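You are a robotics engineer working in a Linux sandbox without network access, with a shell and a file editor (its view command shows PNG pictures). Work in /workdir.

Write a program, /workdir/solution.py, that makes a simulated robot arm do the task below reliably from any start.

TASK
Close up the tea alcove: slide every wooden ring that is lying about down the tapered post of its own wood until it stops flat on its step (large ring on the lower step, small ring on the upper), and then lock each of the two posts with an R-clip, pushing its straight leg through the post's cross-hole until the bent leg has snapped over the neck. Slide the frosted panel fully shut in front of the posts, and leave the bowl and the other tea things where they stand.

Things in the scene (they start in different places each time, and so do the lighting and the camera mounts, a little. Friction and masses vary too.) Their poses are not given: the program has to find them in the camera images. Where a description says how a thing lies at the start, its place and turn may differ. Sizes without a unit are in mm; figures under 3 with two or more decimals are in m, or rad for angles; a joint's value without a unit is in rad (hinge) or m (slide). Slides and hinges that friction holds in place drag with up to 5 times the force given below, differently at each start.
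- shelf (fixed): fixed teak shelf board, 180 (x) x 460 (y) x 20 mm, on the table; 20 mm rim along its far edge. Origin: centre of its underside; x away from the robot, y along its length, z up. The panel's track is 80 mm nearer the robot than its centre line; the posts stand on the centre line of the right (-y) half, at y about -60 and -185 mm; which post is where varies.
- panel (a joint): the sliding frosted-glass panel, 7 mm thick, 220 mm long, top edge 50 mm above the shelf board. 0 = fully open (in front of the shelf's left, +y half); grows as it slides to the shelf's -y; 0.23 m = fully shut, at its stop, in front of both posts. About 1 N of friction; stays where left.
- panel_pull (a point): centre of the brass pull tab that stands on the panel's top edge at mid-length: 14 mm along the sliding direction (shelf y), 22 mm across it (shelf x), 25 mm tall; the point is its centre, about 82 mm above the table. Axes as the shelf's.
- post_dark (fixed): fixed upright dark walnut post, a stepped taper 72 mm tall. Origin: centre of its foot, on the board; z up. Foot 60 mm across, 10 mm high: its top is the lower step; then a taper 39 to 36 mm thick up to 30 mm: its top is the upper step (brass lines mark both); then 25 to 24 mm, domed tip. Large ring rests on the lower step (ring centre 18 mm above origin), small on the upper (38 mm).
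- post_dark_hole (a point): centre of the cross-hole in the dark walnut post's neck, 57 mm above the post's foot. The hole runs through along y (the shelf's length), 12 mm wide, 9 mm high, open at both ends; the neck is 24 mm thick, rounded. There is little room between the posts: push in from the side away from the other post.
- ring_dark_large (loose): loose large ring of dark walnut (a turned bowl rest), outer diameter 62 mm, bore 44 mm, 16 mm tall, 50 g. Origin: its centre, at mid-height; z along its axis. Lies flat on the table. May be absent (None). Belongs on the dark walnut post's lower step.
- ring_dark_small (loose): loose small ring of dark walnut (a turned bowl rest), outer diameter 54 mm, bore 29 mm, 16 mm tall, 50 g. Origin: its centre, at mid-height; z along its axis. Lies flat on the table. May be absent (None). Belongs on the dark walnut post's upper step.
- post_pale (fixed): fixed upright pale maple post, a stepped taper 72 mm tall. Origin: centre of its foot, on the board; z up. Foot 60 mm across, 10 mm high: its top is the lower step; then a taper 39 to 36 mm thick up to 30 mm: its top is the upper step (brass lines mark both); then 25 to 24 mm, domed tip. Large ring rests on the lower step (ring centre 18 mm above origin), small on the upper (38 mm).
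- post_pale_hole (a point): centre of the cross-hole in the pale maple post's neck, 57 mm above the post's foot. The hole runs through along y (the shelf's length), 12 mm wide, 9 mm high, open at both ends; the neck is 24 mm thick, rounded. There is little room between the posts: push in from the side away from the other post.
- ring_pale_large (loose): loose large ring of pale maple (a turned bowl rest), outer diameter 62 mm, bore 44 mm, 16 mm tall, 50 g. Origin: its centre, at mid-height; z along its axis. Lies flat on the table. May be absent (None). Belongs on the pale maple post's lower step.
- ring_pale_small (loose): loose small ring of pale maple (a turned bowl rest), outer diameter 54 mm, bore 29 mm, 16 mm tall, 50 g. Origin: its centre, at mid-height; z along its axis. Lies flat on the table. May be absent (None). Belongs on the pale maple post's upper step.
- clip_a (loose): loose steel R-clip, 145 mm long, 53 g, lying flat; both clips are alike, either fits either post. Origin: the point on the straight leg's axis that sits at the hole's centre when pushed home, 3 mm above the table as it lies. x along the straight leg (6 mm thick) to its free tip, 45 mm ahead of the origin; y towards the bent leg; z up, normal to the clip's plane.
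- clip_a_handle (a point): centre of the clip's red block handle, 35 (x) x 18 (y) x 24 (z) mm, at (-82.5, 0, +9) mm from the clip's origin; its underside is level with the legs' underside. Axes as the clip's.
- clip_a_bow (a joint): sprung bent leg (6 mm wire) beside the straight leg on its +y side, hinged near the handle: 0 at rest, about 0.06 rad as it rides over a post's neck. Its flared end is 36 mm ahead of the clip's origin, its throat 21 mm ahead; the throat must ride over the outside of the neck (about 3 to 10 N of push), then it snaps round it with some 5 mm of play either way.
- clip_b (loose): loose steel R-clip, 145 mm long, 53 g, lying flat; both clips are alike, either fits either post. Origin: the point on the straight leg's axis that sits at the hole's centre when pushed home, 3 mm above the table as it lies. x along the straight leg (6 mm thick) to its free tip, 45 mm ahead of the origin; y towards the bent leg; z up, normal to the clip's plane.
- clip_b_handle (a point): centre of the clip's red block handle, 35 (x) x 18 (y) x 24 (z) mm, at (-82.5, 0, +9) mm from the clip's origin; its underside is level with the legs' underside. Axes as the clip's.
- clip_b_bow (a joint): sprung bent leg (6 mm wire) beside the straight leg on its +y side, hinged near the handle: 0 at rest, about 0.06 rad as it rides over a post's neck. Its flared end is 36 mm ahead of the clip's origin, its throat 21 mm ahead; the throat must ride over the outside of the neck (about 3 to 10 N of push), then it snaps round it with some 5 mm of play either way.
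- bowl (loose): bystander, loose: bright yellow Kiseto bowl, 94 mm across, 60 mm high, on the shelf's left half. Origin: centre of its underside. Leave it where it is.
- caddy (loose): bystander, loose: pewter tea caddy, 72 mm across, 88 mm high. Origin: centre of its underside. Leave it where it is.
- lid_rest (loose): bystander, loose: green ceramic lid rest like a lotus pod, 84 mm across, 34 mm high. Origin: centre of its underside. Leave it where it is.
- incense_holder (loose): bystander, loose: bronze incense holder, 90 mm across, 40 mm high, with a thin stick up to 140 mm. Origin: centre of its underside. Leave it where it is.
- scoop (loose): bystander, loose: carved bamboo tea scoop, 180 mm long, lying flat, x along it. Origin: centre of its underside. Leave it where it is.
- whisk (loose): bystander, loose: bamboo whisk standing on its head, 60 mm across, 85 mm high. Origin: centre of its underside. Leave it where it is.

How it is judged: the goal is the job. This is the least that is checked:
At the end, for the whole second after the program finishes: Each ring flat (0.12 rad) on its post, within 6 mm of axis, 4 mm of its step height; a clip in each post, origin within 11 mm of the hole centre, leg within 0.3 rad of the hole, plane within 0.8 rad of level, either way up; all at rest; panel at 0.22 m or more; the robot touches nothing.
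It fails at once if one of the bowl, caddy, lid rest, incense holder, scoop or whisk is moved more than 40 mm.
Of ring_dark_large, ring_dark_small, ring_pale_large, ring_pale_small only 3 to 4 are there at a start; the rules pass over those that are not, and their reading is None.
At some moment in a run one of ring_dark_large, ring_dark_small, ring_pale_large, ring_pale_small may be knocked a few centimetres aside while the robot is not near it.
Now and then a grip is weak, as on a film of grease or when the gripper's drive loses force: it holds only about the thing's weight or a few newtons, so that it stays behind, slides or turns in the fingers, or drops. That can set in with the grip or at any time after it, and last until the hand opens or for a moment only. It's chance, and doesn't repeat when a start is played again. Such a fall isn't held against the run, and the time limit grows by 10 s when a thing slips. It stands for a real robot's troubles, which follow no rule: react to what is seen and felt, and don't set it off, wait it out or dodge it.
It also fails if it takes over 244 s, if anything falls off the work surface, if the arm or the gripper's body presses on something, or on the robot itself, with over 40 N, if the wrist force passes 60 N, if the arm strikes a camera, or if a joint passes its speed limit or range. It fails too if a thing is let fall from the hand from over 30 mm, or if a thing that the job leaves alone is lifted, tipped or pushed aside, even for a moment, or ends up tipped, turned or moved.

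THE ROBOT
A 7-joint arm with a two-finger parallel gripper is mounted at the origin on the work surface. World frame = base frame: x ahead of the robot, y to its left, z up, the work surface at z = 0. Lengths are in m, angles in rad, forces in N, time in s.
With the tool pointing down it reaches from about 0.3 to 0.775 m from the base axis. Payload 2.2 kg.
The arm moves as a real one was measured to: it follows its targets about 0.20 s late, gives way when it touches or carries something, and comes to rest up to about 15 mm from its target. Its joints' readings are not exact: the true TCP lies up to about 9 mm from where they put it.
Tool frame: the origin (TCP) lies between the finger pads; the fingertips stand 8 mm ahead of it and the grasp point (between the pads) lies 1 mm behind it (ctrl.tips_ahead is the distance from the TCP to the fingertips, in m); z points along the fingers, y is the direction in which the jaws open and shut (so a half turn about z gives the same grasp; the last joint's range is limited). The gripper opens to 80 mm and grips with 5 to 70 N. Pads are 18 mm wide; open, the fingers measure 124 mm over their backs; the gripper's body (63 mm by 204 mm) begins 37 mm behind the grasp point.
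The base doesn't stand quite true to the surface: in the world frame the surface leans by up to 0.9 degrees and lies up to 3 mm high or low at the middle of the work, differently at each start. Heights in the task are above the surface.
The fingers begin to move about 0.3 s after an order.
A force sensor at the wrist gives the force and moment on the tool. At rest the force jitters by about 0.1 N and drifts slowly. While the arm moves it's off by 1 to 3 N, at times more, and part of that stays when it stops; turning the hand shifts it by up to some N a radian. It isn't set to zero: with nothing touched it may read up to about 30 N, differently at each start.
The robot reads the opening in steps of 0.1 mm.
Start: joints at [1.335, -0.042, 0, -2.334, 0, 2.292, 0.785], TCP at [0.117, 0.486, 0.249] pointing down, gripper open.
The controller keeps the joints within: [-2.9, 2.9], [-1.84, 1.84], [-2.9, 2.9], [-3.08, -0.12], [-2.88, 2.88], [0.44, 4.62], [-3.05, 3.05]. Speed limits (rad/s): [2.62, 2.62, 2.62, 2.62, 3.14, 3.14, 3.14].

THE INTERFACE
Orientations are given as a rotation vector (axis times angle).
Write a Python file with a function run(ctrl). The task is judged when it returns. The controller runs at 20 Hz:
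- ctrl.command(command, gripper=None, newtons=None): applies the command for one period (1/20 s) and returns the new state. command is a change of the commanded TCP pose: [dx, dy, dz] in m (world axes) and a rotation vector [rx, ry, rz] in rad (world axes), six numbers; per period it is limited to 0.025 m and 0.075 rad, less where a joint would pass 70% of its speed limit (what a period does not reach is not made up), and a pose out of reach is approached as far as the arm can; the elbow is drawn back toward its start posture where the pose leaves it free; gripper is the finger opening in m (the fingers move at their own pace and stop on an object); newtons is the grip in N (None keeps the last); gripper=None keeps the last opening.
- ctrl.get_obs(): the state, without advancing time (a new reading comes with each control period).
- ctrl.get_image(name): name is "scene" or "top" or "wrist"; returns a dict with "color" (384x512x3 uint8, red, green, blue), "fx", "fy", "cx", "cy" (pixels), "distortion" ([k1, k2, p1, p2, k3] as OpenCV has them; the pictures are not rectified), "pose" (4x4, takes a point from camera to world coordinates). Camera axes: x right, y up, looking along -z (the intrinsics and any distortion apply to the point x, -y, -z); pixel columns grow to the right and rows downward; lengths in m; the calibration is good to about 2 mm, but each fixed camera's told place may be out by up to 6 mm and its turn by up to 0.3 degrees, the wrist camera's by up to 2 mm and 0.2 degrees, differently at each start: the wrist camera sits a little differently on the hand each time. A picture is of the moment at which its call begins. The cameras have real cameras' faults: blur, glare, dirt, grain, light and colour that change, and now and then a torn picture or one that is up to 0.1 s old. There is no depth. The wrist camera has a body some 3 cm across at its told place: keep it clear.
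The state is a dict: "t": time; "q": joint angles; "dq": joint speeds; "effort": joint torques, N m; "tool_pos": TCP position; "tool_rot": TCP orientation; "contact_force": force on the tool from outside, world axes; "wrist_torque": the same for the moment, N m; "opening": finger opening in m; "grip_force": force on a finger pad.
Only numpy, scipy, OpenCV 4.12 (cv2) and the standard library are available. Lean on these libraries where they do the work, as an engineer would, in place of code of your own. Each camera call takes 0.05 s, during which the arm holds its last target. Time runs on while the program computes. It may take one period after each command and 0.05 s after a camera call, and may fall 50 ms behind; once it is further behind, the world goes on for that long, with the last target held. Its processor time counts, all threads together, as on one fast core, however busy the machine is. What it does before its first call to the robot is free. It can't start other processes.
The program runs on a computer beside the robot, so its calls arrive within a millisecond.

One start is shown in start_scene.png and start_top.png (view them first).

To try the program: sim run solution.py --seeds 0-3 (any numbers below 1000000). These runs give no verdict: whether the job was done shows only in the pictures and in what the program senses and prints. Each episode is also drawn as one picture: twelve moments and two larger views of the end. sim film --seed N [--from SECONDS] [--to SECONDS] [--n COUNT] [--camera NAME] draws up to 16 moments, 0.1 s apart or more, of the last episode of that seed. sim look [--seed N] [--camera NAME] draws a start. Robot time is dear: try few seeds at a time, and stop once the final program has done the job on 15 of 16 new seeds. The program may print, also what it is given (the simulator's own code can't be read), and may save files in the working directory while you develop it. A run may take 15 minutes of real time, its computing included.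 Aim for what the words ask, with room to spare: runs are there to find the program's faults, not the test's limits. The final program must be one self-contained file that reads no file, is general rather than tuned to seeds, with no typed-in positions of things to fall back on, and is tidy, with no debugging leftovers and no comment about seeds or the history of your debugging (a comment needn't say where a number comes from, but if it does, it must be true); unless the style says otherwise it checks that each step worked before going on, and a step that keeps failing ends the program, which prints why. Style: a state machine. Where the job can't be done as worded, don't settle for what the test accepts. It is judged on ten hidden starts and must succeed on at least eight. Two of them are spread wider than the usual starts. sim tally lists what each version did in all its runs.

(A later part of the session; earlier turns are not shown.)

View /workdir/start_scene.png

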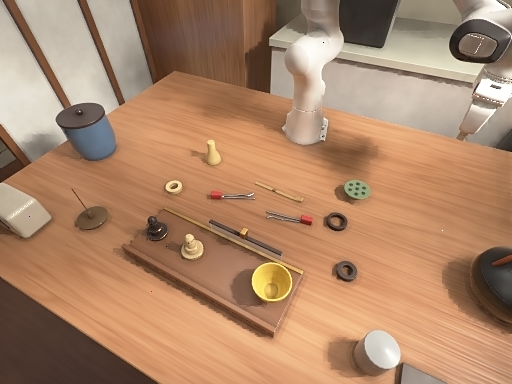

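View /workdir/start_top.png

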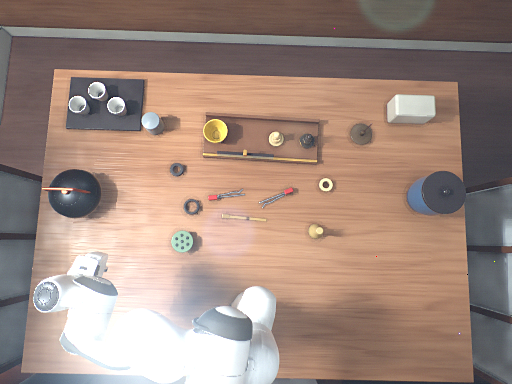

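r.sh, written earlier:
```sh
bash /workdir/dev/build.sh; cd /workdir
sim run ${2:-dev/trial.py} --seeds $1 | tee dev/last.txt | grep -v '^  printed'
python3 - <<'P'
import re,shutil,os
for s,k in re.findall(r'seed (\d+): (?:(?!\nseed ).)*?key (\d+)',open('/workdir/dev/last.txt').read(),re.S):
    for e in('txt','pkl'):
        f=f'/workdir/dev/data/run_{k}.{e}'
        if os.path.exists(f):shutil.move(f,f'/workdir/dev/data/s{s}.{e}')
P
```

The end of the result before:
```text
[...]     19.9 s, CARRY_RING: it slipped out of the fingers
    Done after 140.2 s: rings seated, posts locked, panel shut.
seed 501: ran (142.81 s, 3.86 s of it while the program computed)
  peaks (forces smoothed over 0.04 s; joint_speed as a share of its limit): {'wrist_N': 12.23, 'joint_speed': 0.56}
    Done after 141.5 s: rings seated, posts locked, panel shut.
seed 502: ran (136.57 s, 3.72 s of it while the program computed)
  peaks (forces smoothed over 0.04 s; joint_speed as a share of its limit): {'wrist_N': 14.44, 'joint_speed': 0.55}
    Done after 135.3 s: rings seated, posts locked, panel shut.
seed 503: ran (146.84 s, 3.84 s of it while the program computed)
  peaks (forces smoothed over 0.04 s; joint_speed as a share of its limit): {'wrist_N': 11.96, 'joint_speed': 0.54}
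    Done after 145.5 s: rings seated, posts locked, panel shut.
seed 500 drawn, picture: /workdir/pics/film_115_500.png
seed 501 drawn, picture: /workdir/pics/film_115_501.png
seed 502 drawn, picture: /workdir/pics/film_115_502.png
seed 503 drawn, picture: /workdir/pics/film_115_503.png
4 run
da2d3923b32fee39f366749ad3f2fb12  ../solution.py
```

```bash
cd /workdir/dev; bash r.sh 504-507 solution.py; md5sum ../solution.py
```

```text
seed 504: ran (134.04 s, 3.14 s of it while the program computed)
  peaks (forces smoothed over 0.04 s; joint_speed as a share of its limit): {'wrist_N': 11.98, 'joint_speed': 0.55}
    Done after 132.7 s: rings seated, posts locked, panel shut.
seed 505: ran (141.67 s, 3.32 s of it while the program computed)
  peaks (forces smoothed over 0.04 s; joint_speed as a share of its limit): {'wrist_N': 12.21, 'joint_speed': 0.54}
    Done after 140.4 s: rings seated, posts locked, panel shut.
seed 506: ran (131.99 s, 4.19 s of it while the program computed)
  peaks (forces smoothed over 0.04 s; joint_speed as a share of its limit): {'wrist_N': 13.17, 'joint_speed': 0.55}
    41.3 s, CHECK_RING: the ring is not seen on its step
    Done after 130.7 s: rings seated, posts locked, panel shut.
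seed 507: ran (130.57 s, 3.23 s of it while the program computed)
  peaks (forces smoothed over 0.04 s; joint_speed as a share of its limit): {'wrist_N': 12.38, 'joint_speed': 0.55}
    Done after 129.3 s: rings seated, posts locked, panel shut.
seed 504 drawn, picture: /workdir/pics/film_119_504.png
seed 505 drawn, picture: /workdir/pics/film_119_505.png
seed 506 drawn, picture: /workdir/pics/film_119_506.png
seed 507 drawn, picture: /workdir/pics/film_119_507.png
4 run
da2d3923b32fee39f366749ad3f2fb12  ../solution.py
```

```bash
cd /workdir/dev; bash r.sh 508-511 solution.py; md5sum ../solution.py
```

```text
seed 508: ran (114.34 s, 3.34 s of it while the program computed)
  peaks (forces smoothed over 0.04 s; joint_speed as a share of its limit): {'wrist_N': 14.48, 'joint_speed': 0.55}
    Done after 113.0 s: rings seated, posts locked, panel shut.
seed 509: ran (150.48 s, 4.33 s of it while the program computed)
  peaks (forces smoothed over 0.04 s; joint_speed as a share of its limit): {'wrist_N': 16.82, 'joint_speed': 0.69}
    96.5 s, GRASP: a finger landed on something
    Done after 149.2 s: rings seated, posts locked, panel shut.
seed 510: ran (127.67 s, 3.73 s of it while the program computed)
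  peaks (forces smoothed over 0.04 s; joint_speed as a share of its limit): {'wrist_N': 12.81, 'joint_speed': 0.55}
    29.9 s, CARRY_RING: it slipped out of the fingers
    92.5 s, CARRY_CLIP: it slipped out of the fingers
    Done after 126.4 s: rings seated, posts locked, panel shut.
seed 511: ran (115.08 s, 3.08 s of it while the program computed)
  peaks (forces smoothed over 0.04 s; joint_speed as a share of its limit): {'wrist_N': 13.12, 'joint_speed': 0.54}
    Done after 113.8 s: rings seated, posts locked, panel shut.
seed 508 drawn, picture: /workdir/pics/film_123_508.png
seed 509 drawn, picture: /workdir/pics/film_123_509.png
seed 510 drawn, picture: /workdir/pics/film_123_510.png
seed 511 drawn, picture: /workdir/pics/film_123_511.png
4 run
da2d3923b32fee39f366749ad3f2fb12  ../solution.py
```

```bash
cd /workdir/dev; bash r.sh 512-515 solution.py; md5sum ../solution.py; cd ..; B=$(sim film --seed 509 --from 92 --to 104 --n 12 --camera wrist | awk '{print $2}'); cp $B m.png
```

View /workdir/m.png

```text
seed 512: ran (127.01 s, 3.41 s of it while the program computed)
  peaks (forces smoothed over 0.04 s; joint_speed as a share of its limit): {'wrist_N': 12.63, 'joint_speed': 0.55}
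    Done after 125.7 s: rings seated, posts locked, panel shut.
seed 513: ran (120.17 s, 3.52 s of it while the program computed)
  peaks (forces smoothed over 0.04 s; joint_speed as a share of its limit): {'wrist_N': 12.66, 'joint_speed': 0.56}
    Done after 118.9 s: rings seated, posts locked, panel shut.
seed 514: ran (138.48 s, 3.68 s of it while the program computed)
  peaks (forces smoothed over 0.04 s; joint_speed as a share of its limit): {'wrist_N': 12.51, 'joint_speed': 0.56}
    80.8 s, CARRY_CLIP: it slipped out of the fingers
    Done after 137.2 s: rings seated, posts locked, panel shut.
seed 515: ran (122.87 s, 3.32 s of it while the program computed)
  peaks (forces smoothed over 0.04 s; joint_speed as a share of its limit): {'wrist_N': 13.11, 'joint_speed': 0.54}
    Done after 121.6 s: rings seated, posts locked, panel shut.
seed 512 drawn, picture: /workdir/pics/film_127_512.png
seed 513 drawn, picture: /workdir/pics/film_127_513.png
seed 514 drawn, picture: /workdir/pics/film_127_514.png
seed 515 drawn, picture: /workdir/pics/film_127_515.png
4 run
da2d3923b32fee39f366749ad3f2fb12  ../solution.py
```

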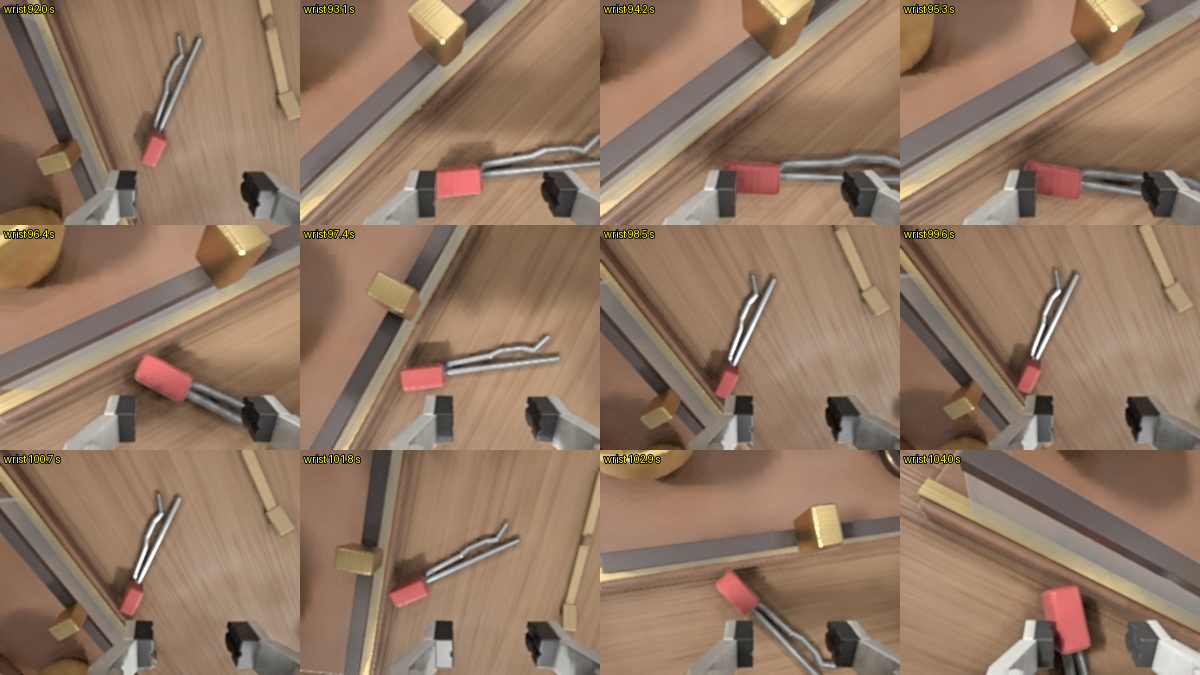

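```bash
cd /workdir; python3 - <<'P'
import subprocess,cv2,numpy as np
ends=[141.4,142.8,136.5,146.8,134.0,141.6,131.9,130.5,114.3,150.4,127.6,115.0,127.0,120.1,138.4,122.8]
Z=[];D=[]
for s,t in zip(range(500,516),ends):
    f=subprocess.run(f'sim film --seed {s} --from 0 --to {t} --n 2 --camera scene',shell=True,capture_output=True,text=True).stdout.split()[-1]
    im=cv2.imread(f);a,b=im[:,:600],im[:,600:]
    h=cv2.cvtColor(b,cv2.COLOR_BGR2HSV);red=((h[...,0]<4)|(h[...,0]>172))&(h[...,1]>110)&(h[...,2]>90);red[:200]=0;red[:,400:]=0;red[:,:80]=0
    ys,xs=np.nonzero(red);cx,cy=(int((np.percentile(xs,3)+np.percentile(xs,97))/2),int((np.percentile(ys,3)+np.percentile(ys,97))/2))
    z=cv2.resize(b[cy-50:cy+45,cx-75:cx+75],(390,247),interpolation=cv2.INTER_CUBIC);cv2.putText(z,str(s),(4,18),0,.6,(255,255,255),2);Z.append(z)
    ga,gb=(cv2.cvtColor(i,cv2.COLOR_BGR2GRAY)[130:430,70:520] for i in(a,b))
    d=np.dstack([gb,gb,ga]).copy();cv2.putText(d,str(s),(4,18),0,.6,(255,255,0),2);D.append(d)
for n,L in(('ends',Z),('diffs',D)):cv2.imwrite(f'dev/{n}.png',np.vstack([np.hstack(L[i:i+4]) for i in range(0,16,4)]))
P
sim tally
```

View /workdir/dev/ends.png

View /workdir/dev/diffs.png

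```text
versions 1-12: 56 runs
version 13, solution.py: 4 runs, on seeds 100-103; peak wrist force 13 N, highest fall 7 mm, largest shift of a thing to be left alone 0 mm
version 14, dev/f2.py: 2 runs, on seeds 102-103; peak wrist force 11 N, highest fall 7 mm, largest shift of a thing to be left alone 0 mm
version 15, dev/trial.py: 4 runs, on seeds 102-105; peak wrist force 47 N, highest fall 12 mm, largest shift of a thing to be left alone 17 mm
version 16, dev/trial.py: 4 runs, on seeds 102,106-108; peak wrist force 13 N, highest fall 7 mm, largest shift of a thing to be left alone 0 mm
version 17, solution.py: 8 runs, on seeds 200-207; peak wrist force 13 N, highest fall 7 mm, largest shift of a thing to be left alone 0 mm
version 18, dev/f3.py: 1 runs, on seeds 206; peak wrist force 2 N, highest fall 0 mm, largest shift of a thing to be left alone 0 mm
version 19, dev/f4.py: 1 runs, on seeds 206; peak wrist force 14 N, highest fall 7 mm, largest shift of a thing to be left alone 0 mm
version 20, solution.py: 8 runs, on seeds 300-307; peak wrist force 14 N, highest fall 7 mm, largest shift of a thing to be left alone 0 mm
version 21, dev/f3.py: 1 runs, on seeds 305; peak wrist force 2 N, highest fall 0 mm, largest shift of a thing to be left alone 0 mm
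version 22, dev/trial.py: 2 runs, on seeds 305,404; peak wrist force 13 N, highest fall 4 mm, largest shift of a thing to be left alone 0 mm
version 23, dev/f3.py: 20 runs, on seeds 400-419; peak wrist force 2 N, highest fall 0 mm, largest shift of a thing to be left alone 0 mm
version 24, solution.py as it stands: 16 runs, on seeds 500-515; peak wrist force 17 N, highest fall 9 mm, largest shift of a thing to be left alone 0 mm
```

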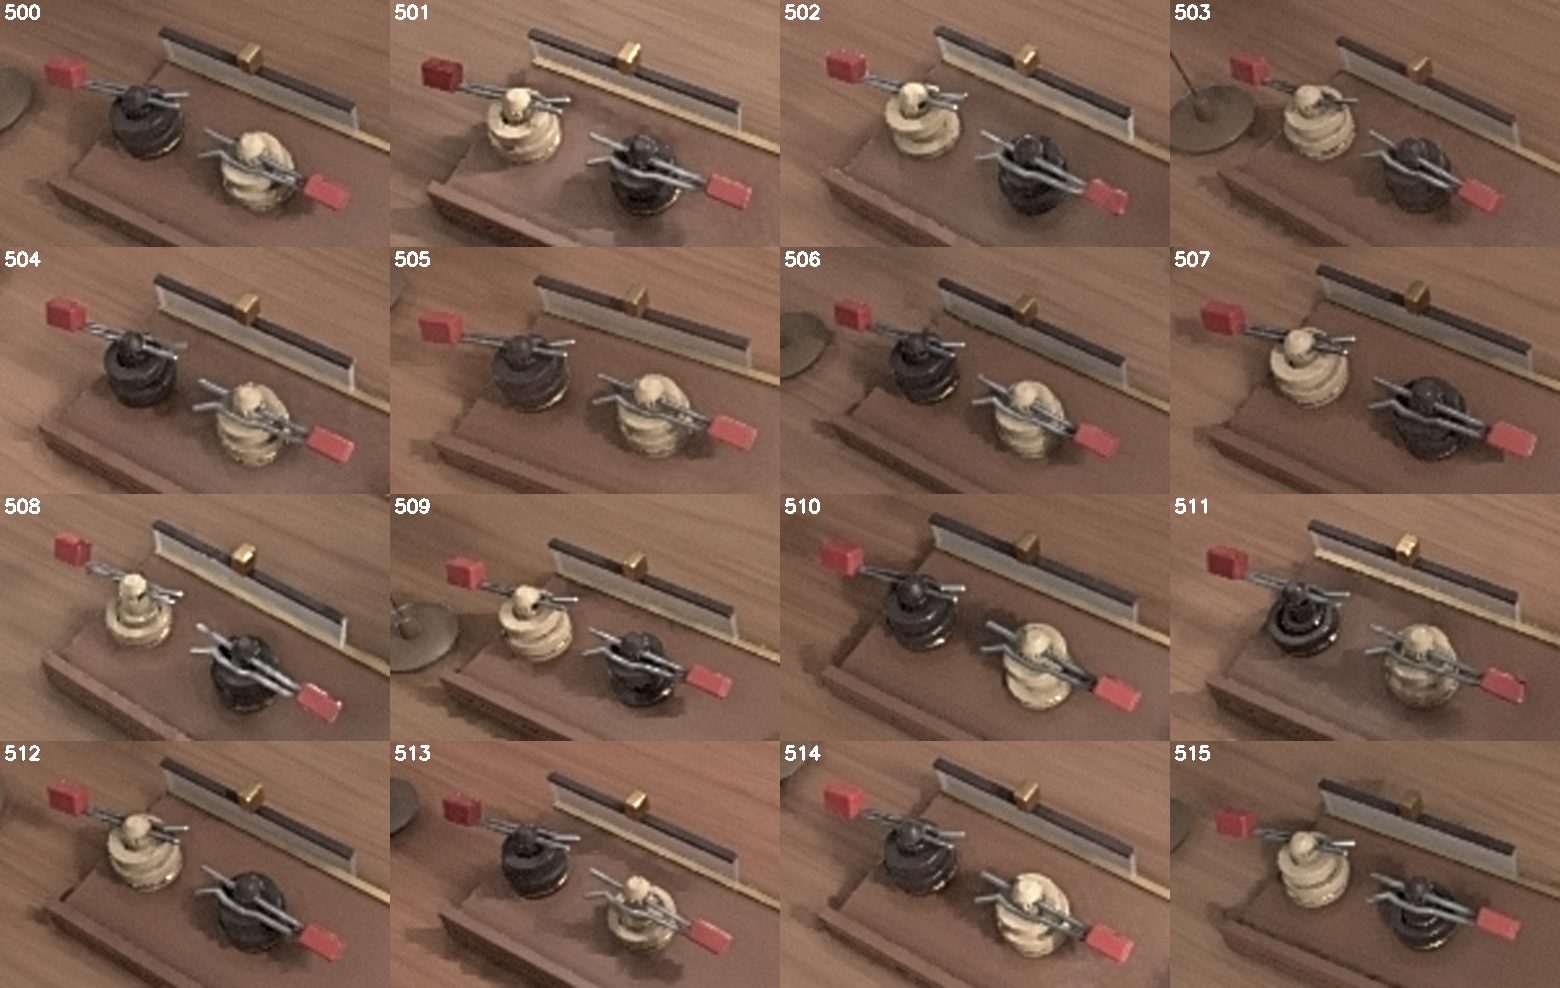

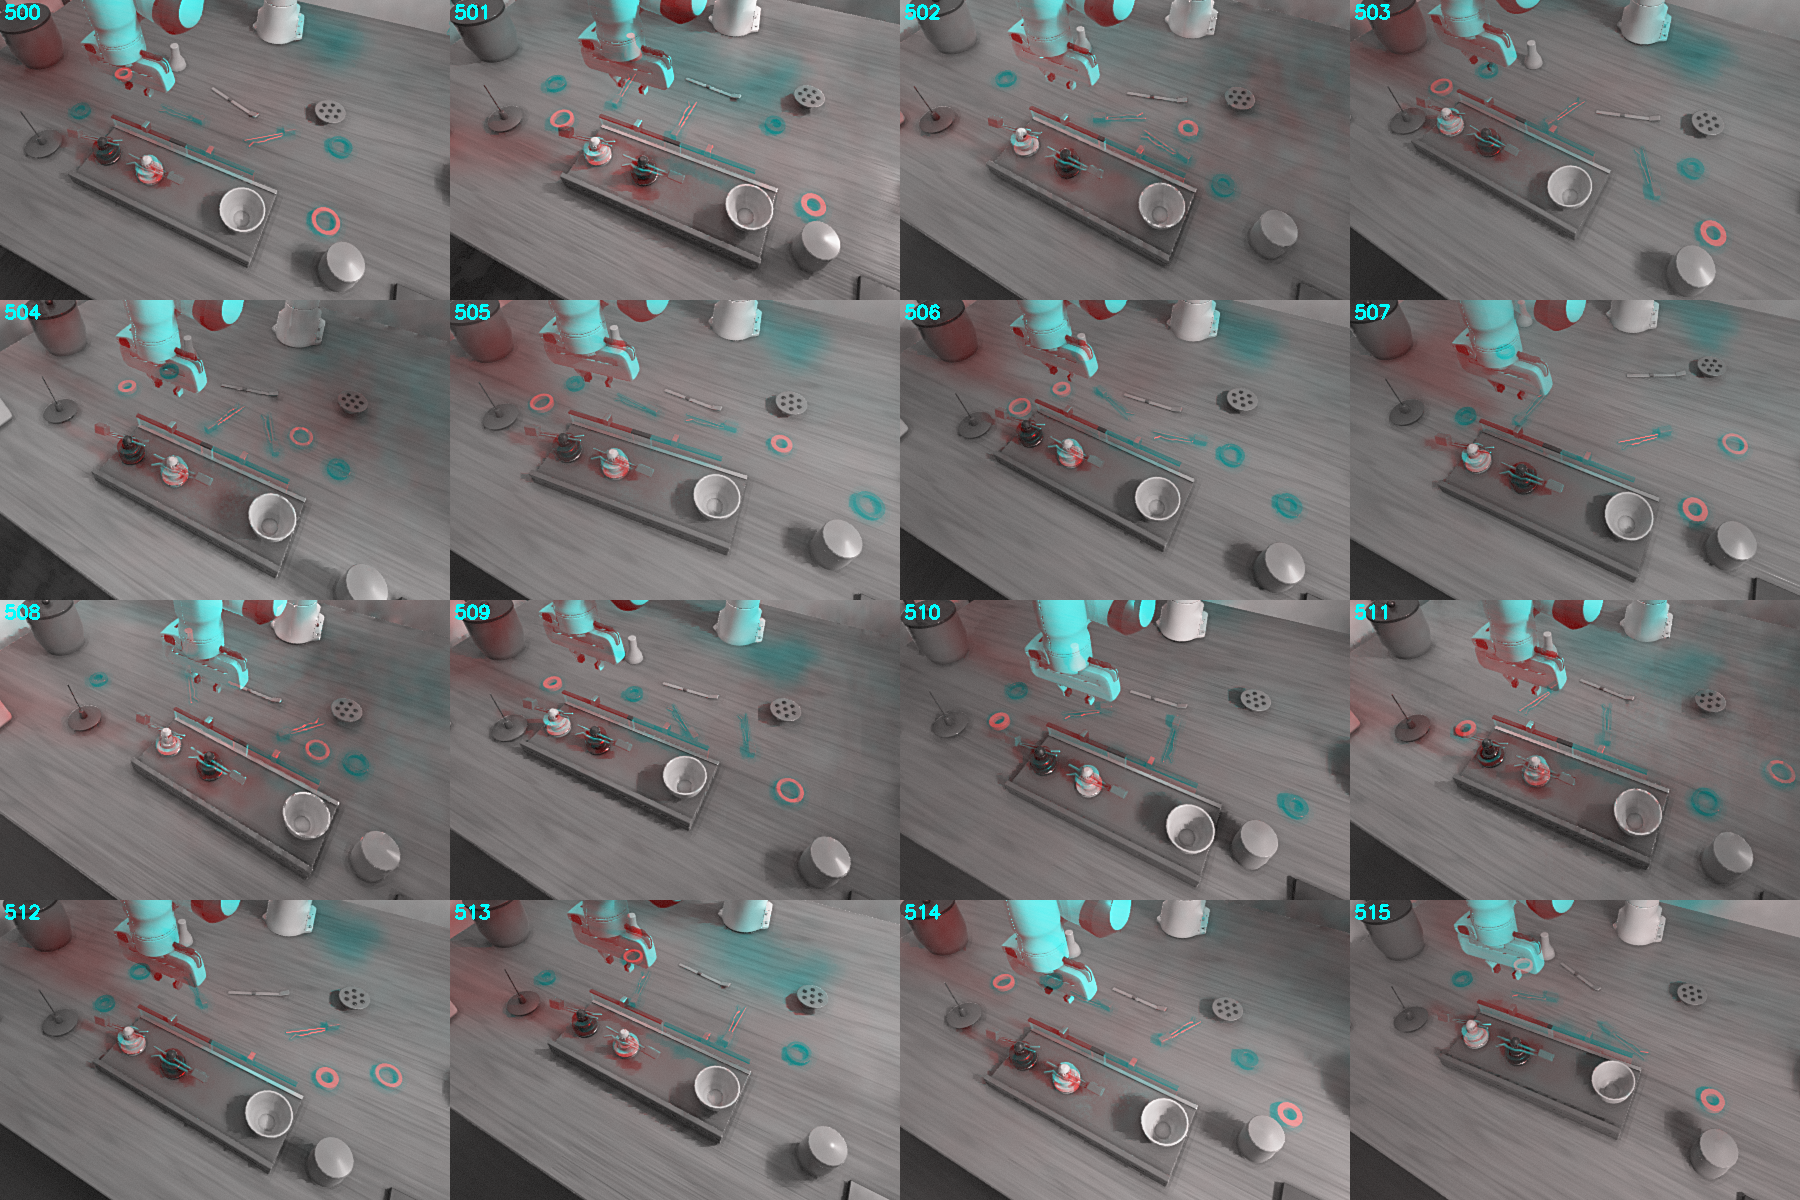

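```bash
cd /workdir; python3 - <<'P'
import cv2,numpy as np
D=[]
for s in (102,103,104,105):
    im=cv2.imread(f'pics/film_66_{s}.png');T=[cv2.cvtColor(im[225*(k//4):225*(k//4+1),300*(k%4):300*(k%4+1)],cv2.COLOR_BGR2GRAY) for k in range(12)]
    for k in ((5,6,7,8,9,10,11) if s==102 else (11,)):
        d=cv2.resize(np.dstack([T[k],T[k],T[0]])[65:210,45:255],None,fx=2,fy=2,interpolation=cv2.INTER_CUBIC);cv2.putText(d,f'{s} frame {k}',(4,18),0,.6,(255,255,0),2);D.append(d)
D+=[D[0]*0]*2
cv2.imwrite('m.png',np.vstack([np.hstack(D[i:i+4]) for i in range(0,12,4)]))
P
```

View /workdir/m.png

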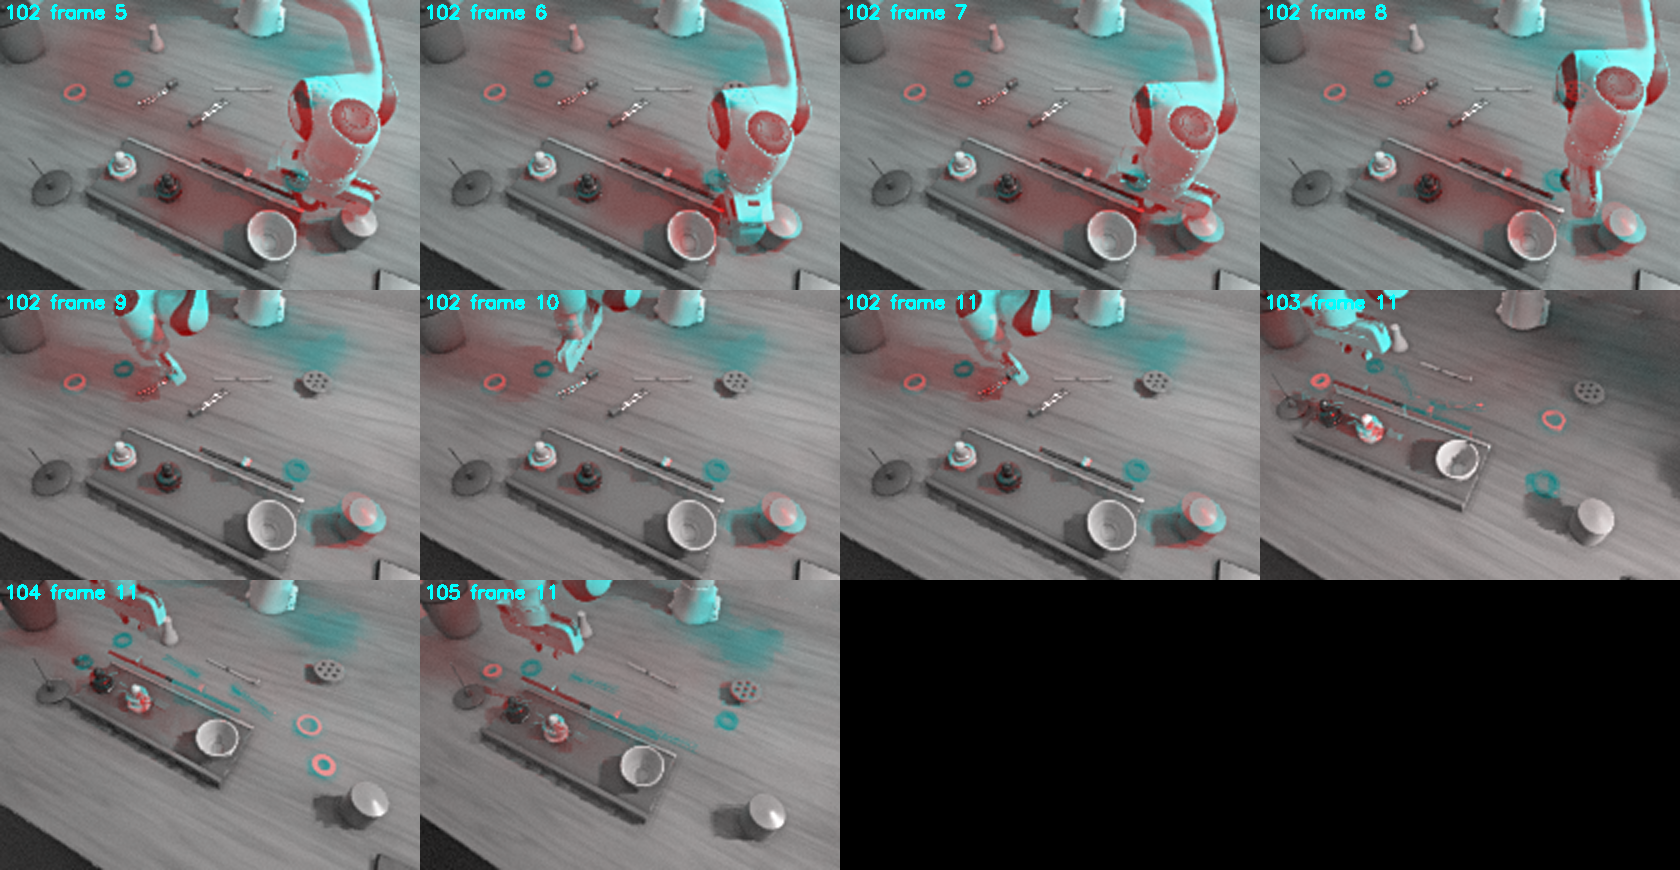

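```bash
cd /workdir; rm -f m.png m1.png m2.png; md5sum solution.py; grep -c -i -E "dbg|seed|pickle|open\(" solution.py; grep -E "^(import|from) " solution.py; sim tally | tail -1
```

```text
da2d3923b32fee39f366749ad3f2fb12  solution.py
0
from collections import Counter, deque
from dataclasses import dataclass
from enum import Enum, auto
from functools import cached_property
from itertools import permutations, product
import cv2
import numpy as np
from scipy import ndimage
from scipy.optimize import least_squares, linear_sum_assignment
from scipy.spatial.transform import Rotation
version 24, solution.py as it stands: 16 runs, on seeds 500-515; peak wrist force 17 N, highest fall 9 mm, largest shift of a thing to be left alone 0 mm
```

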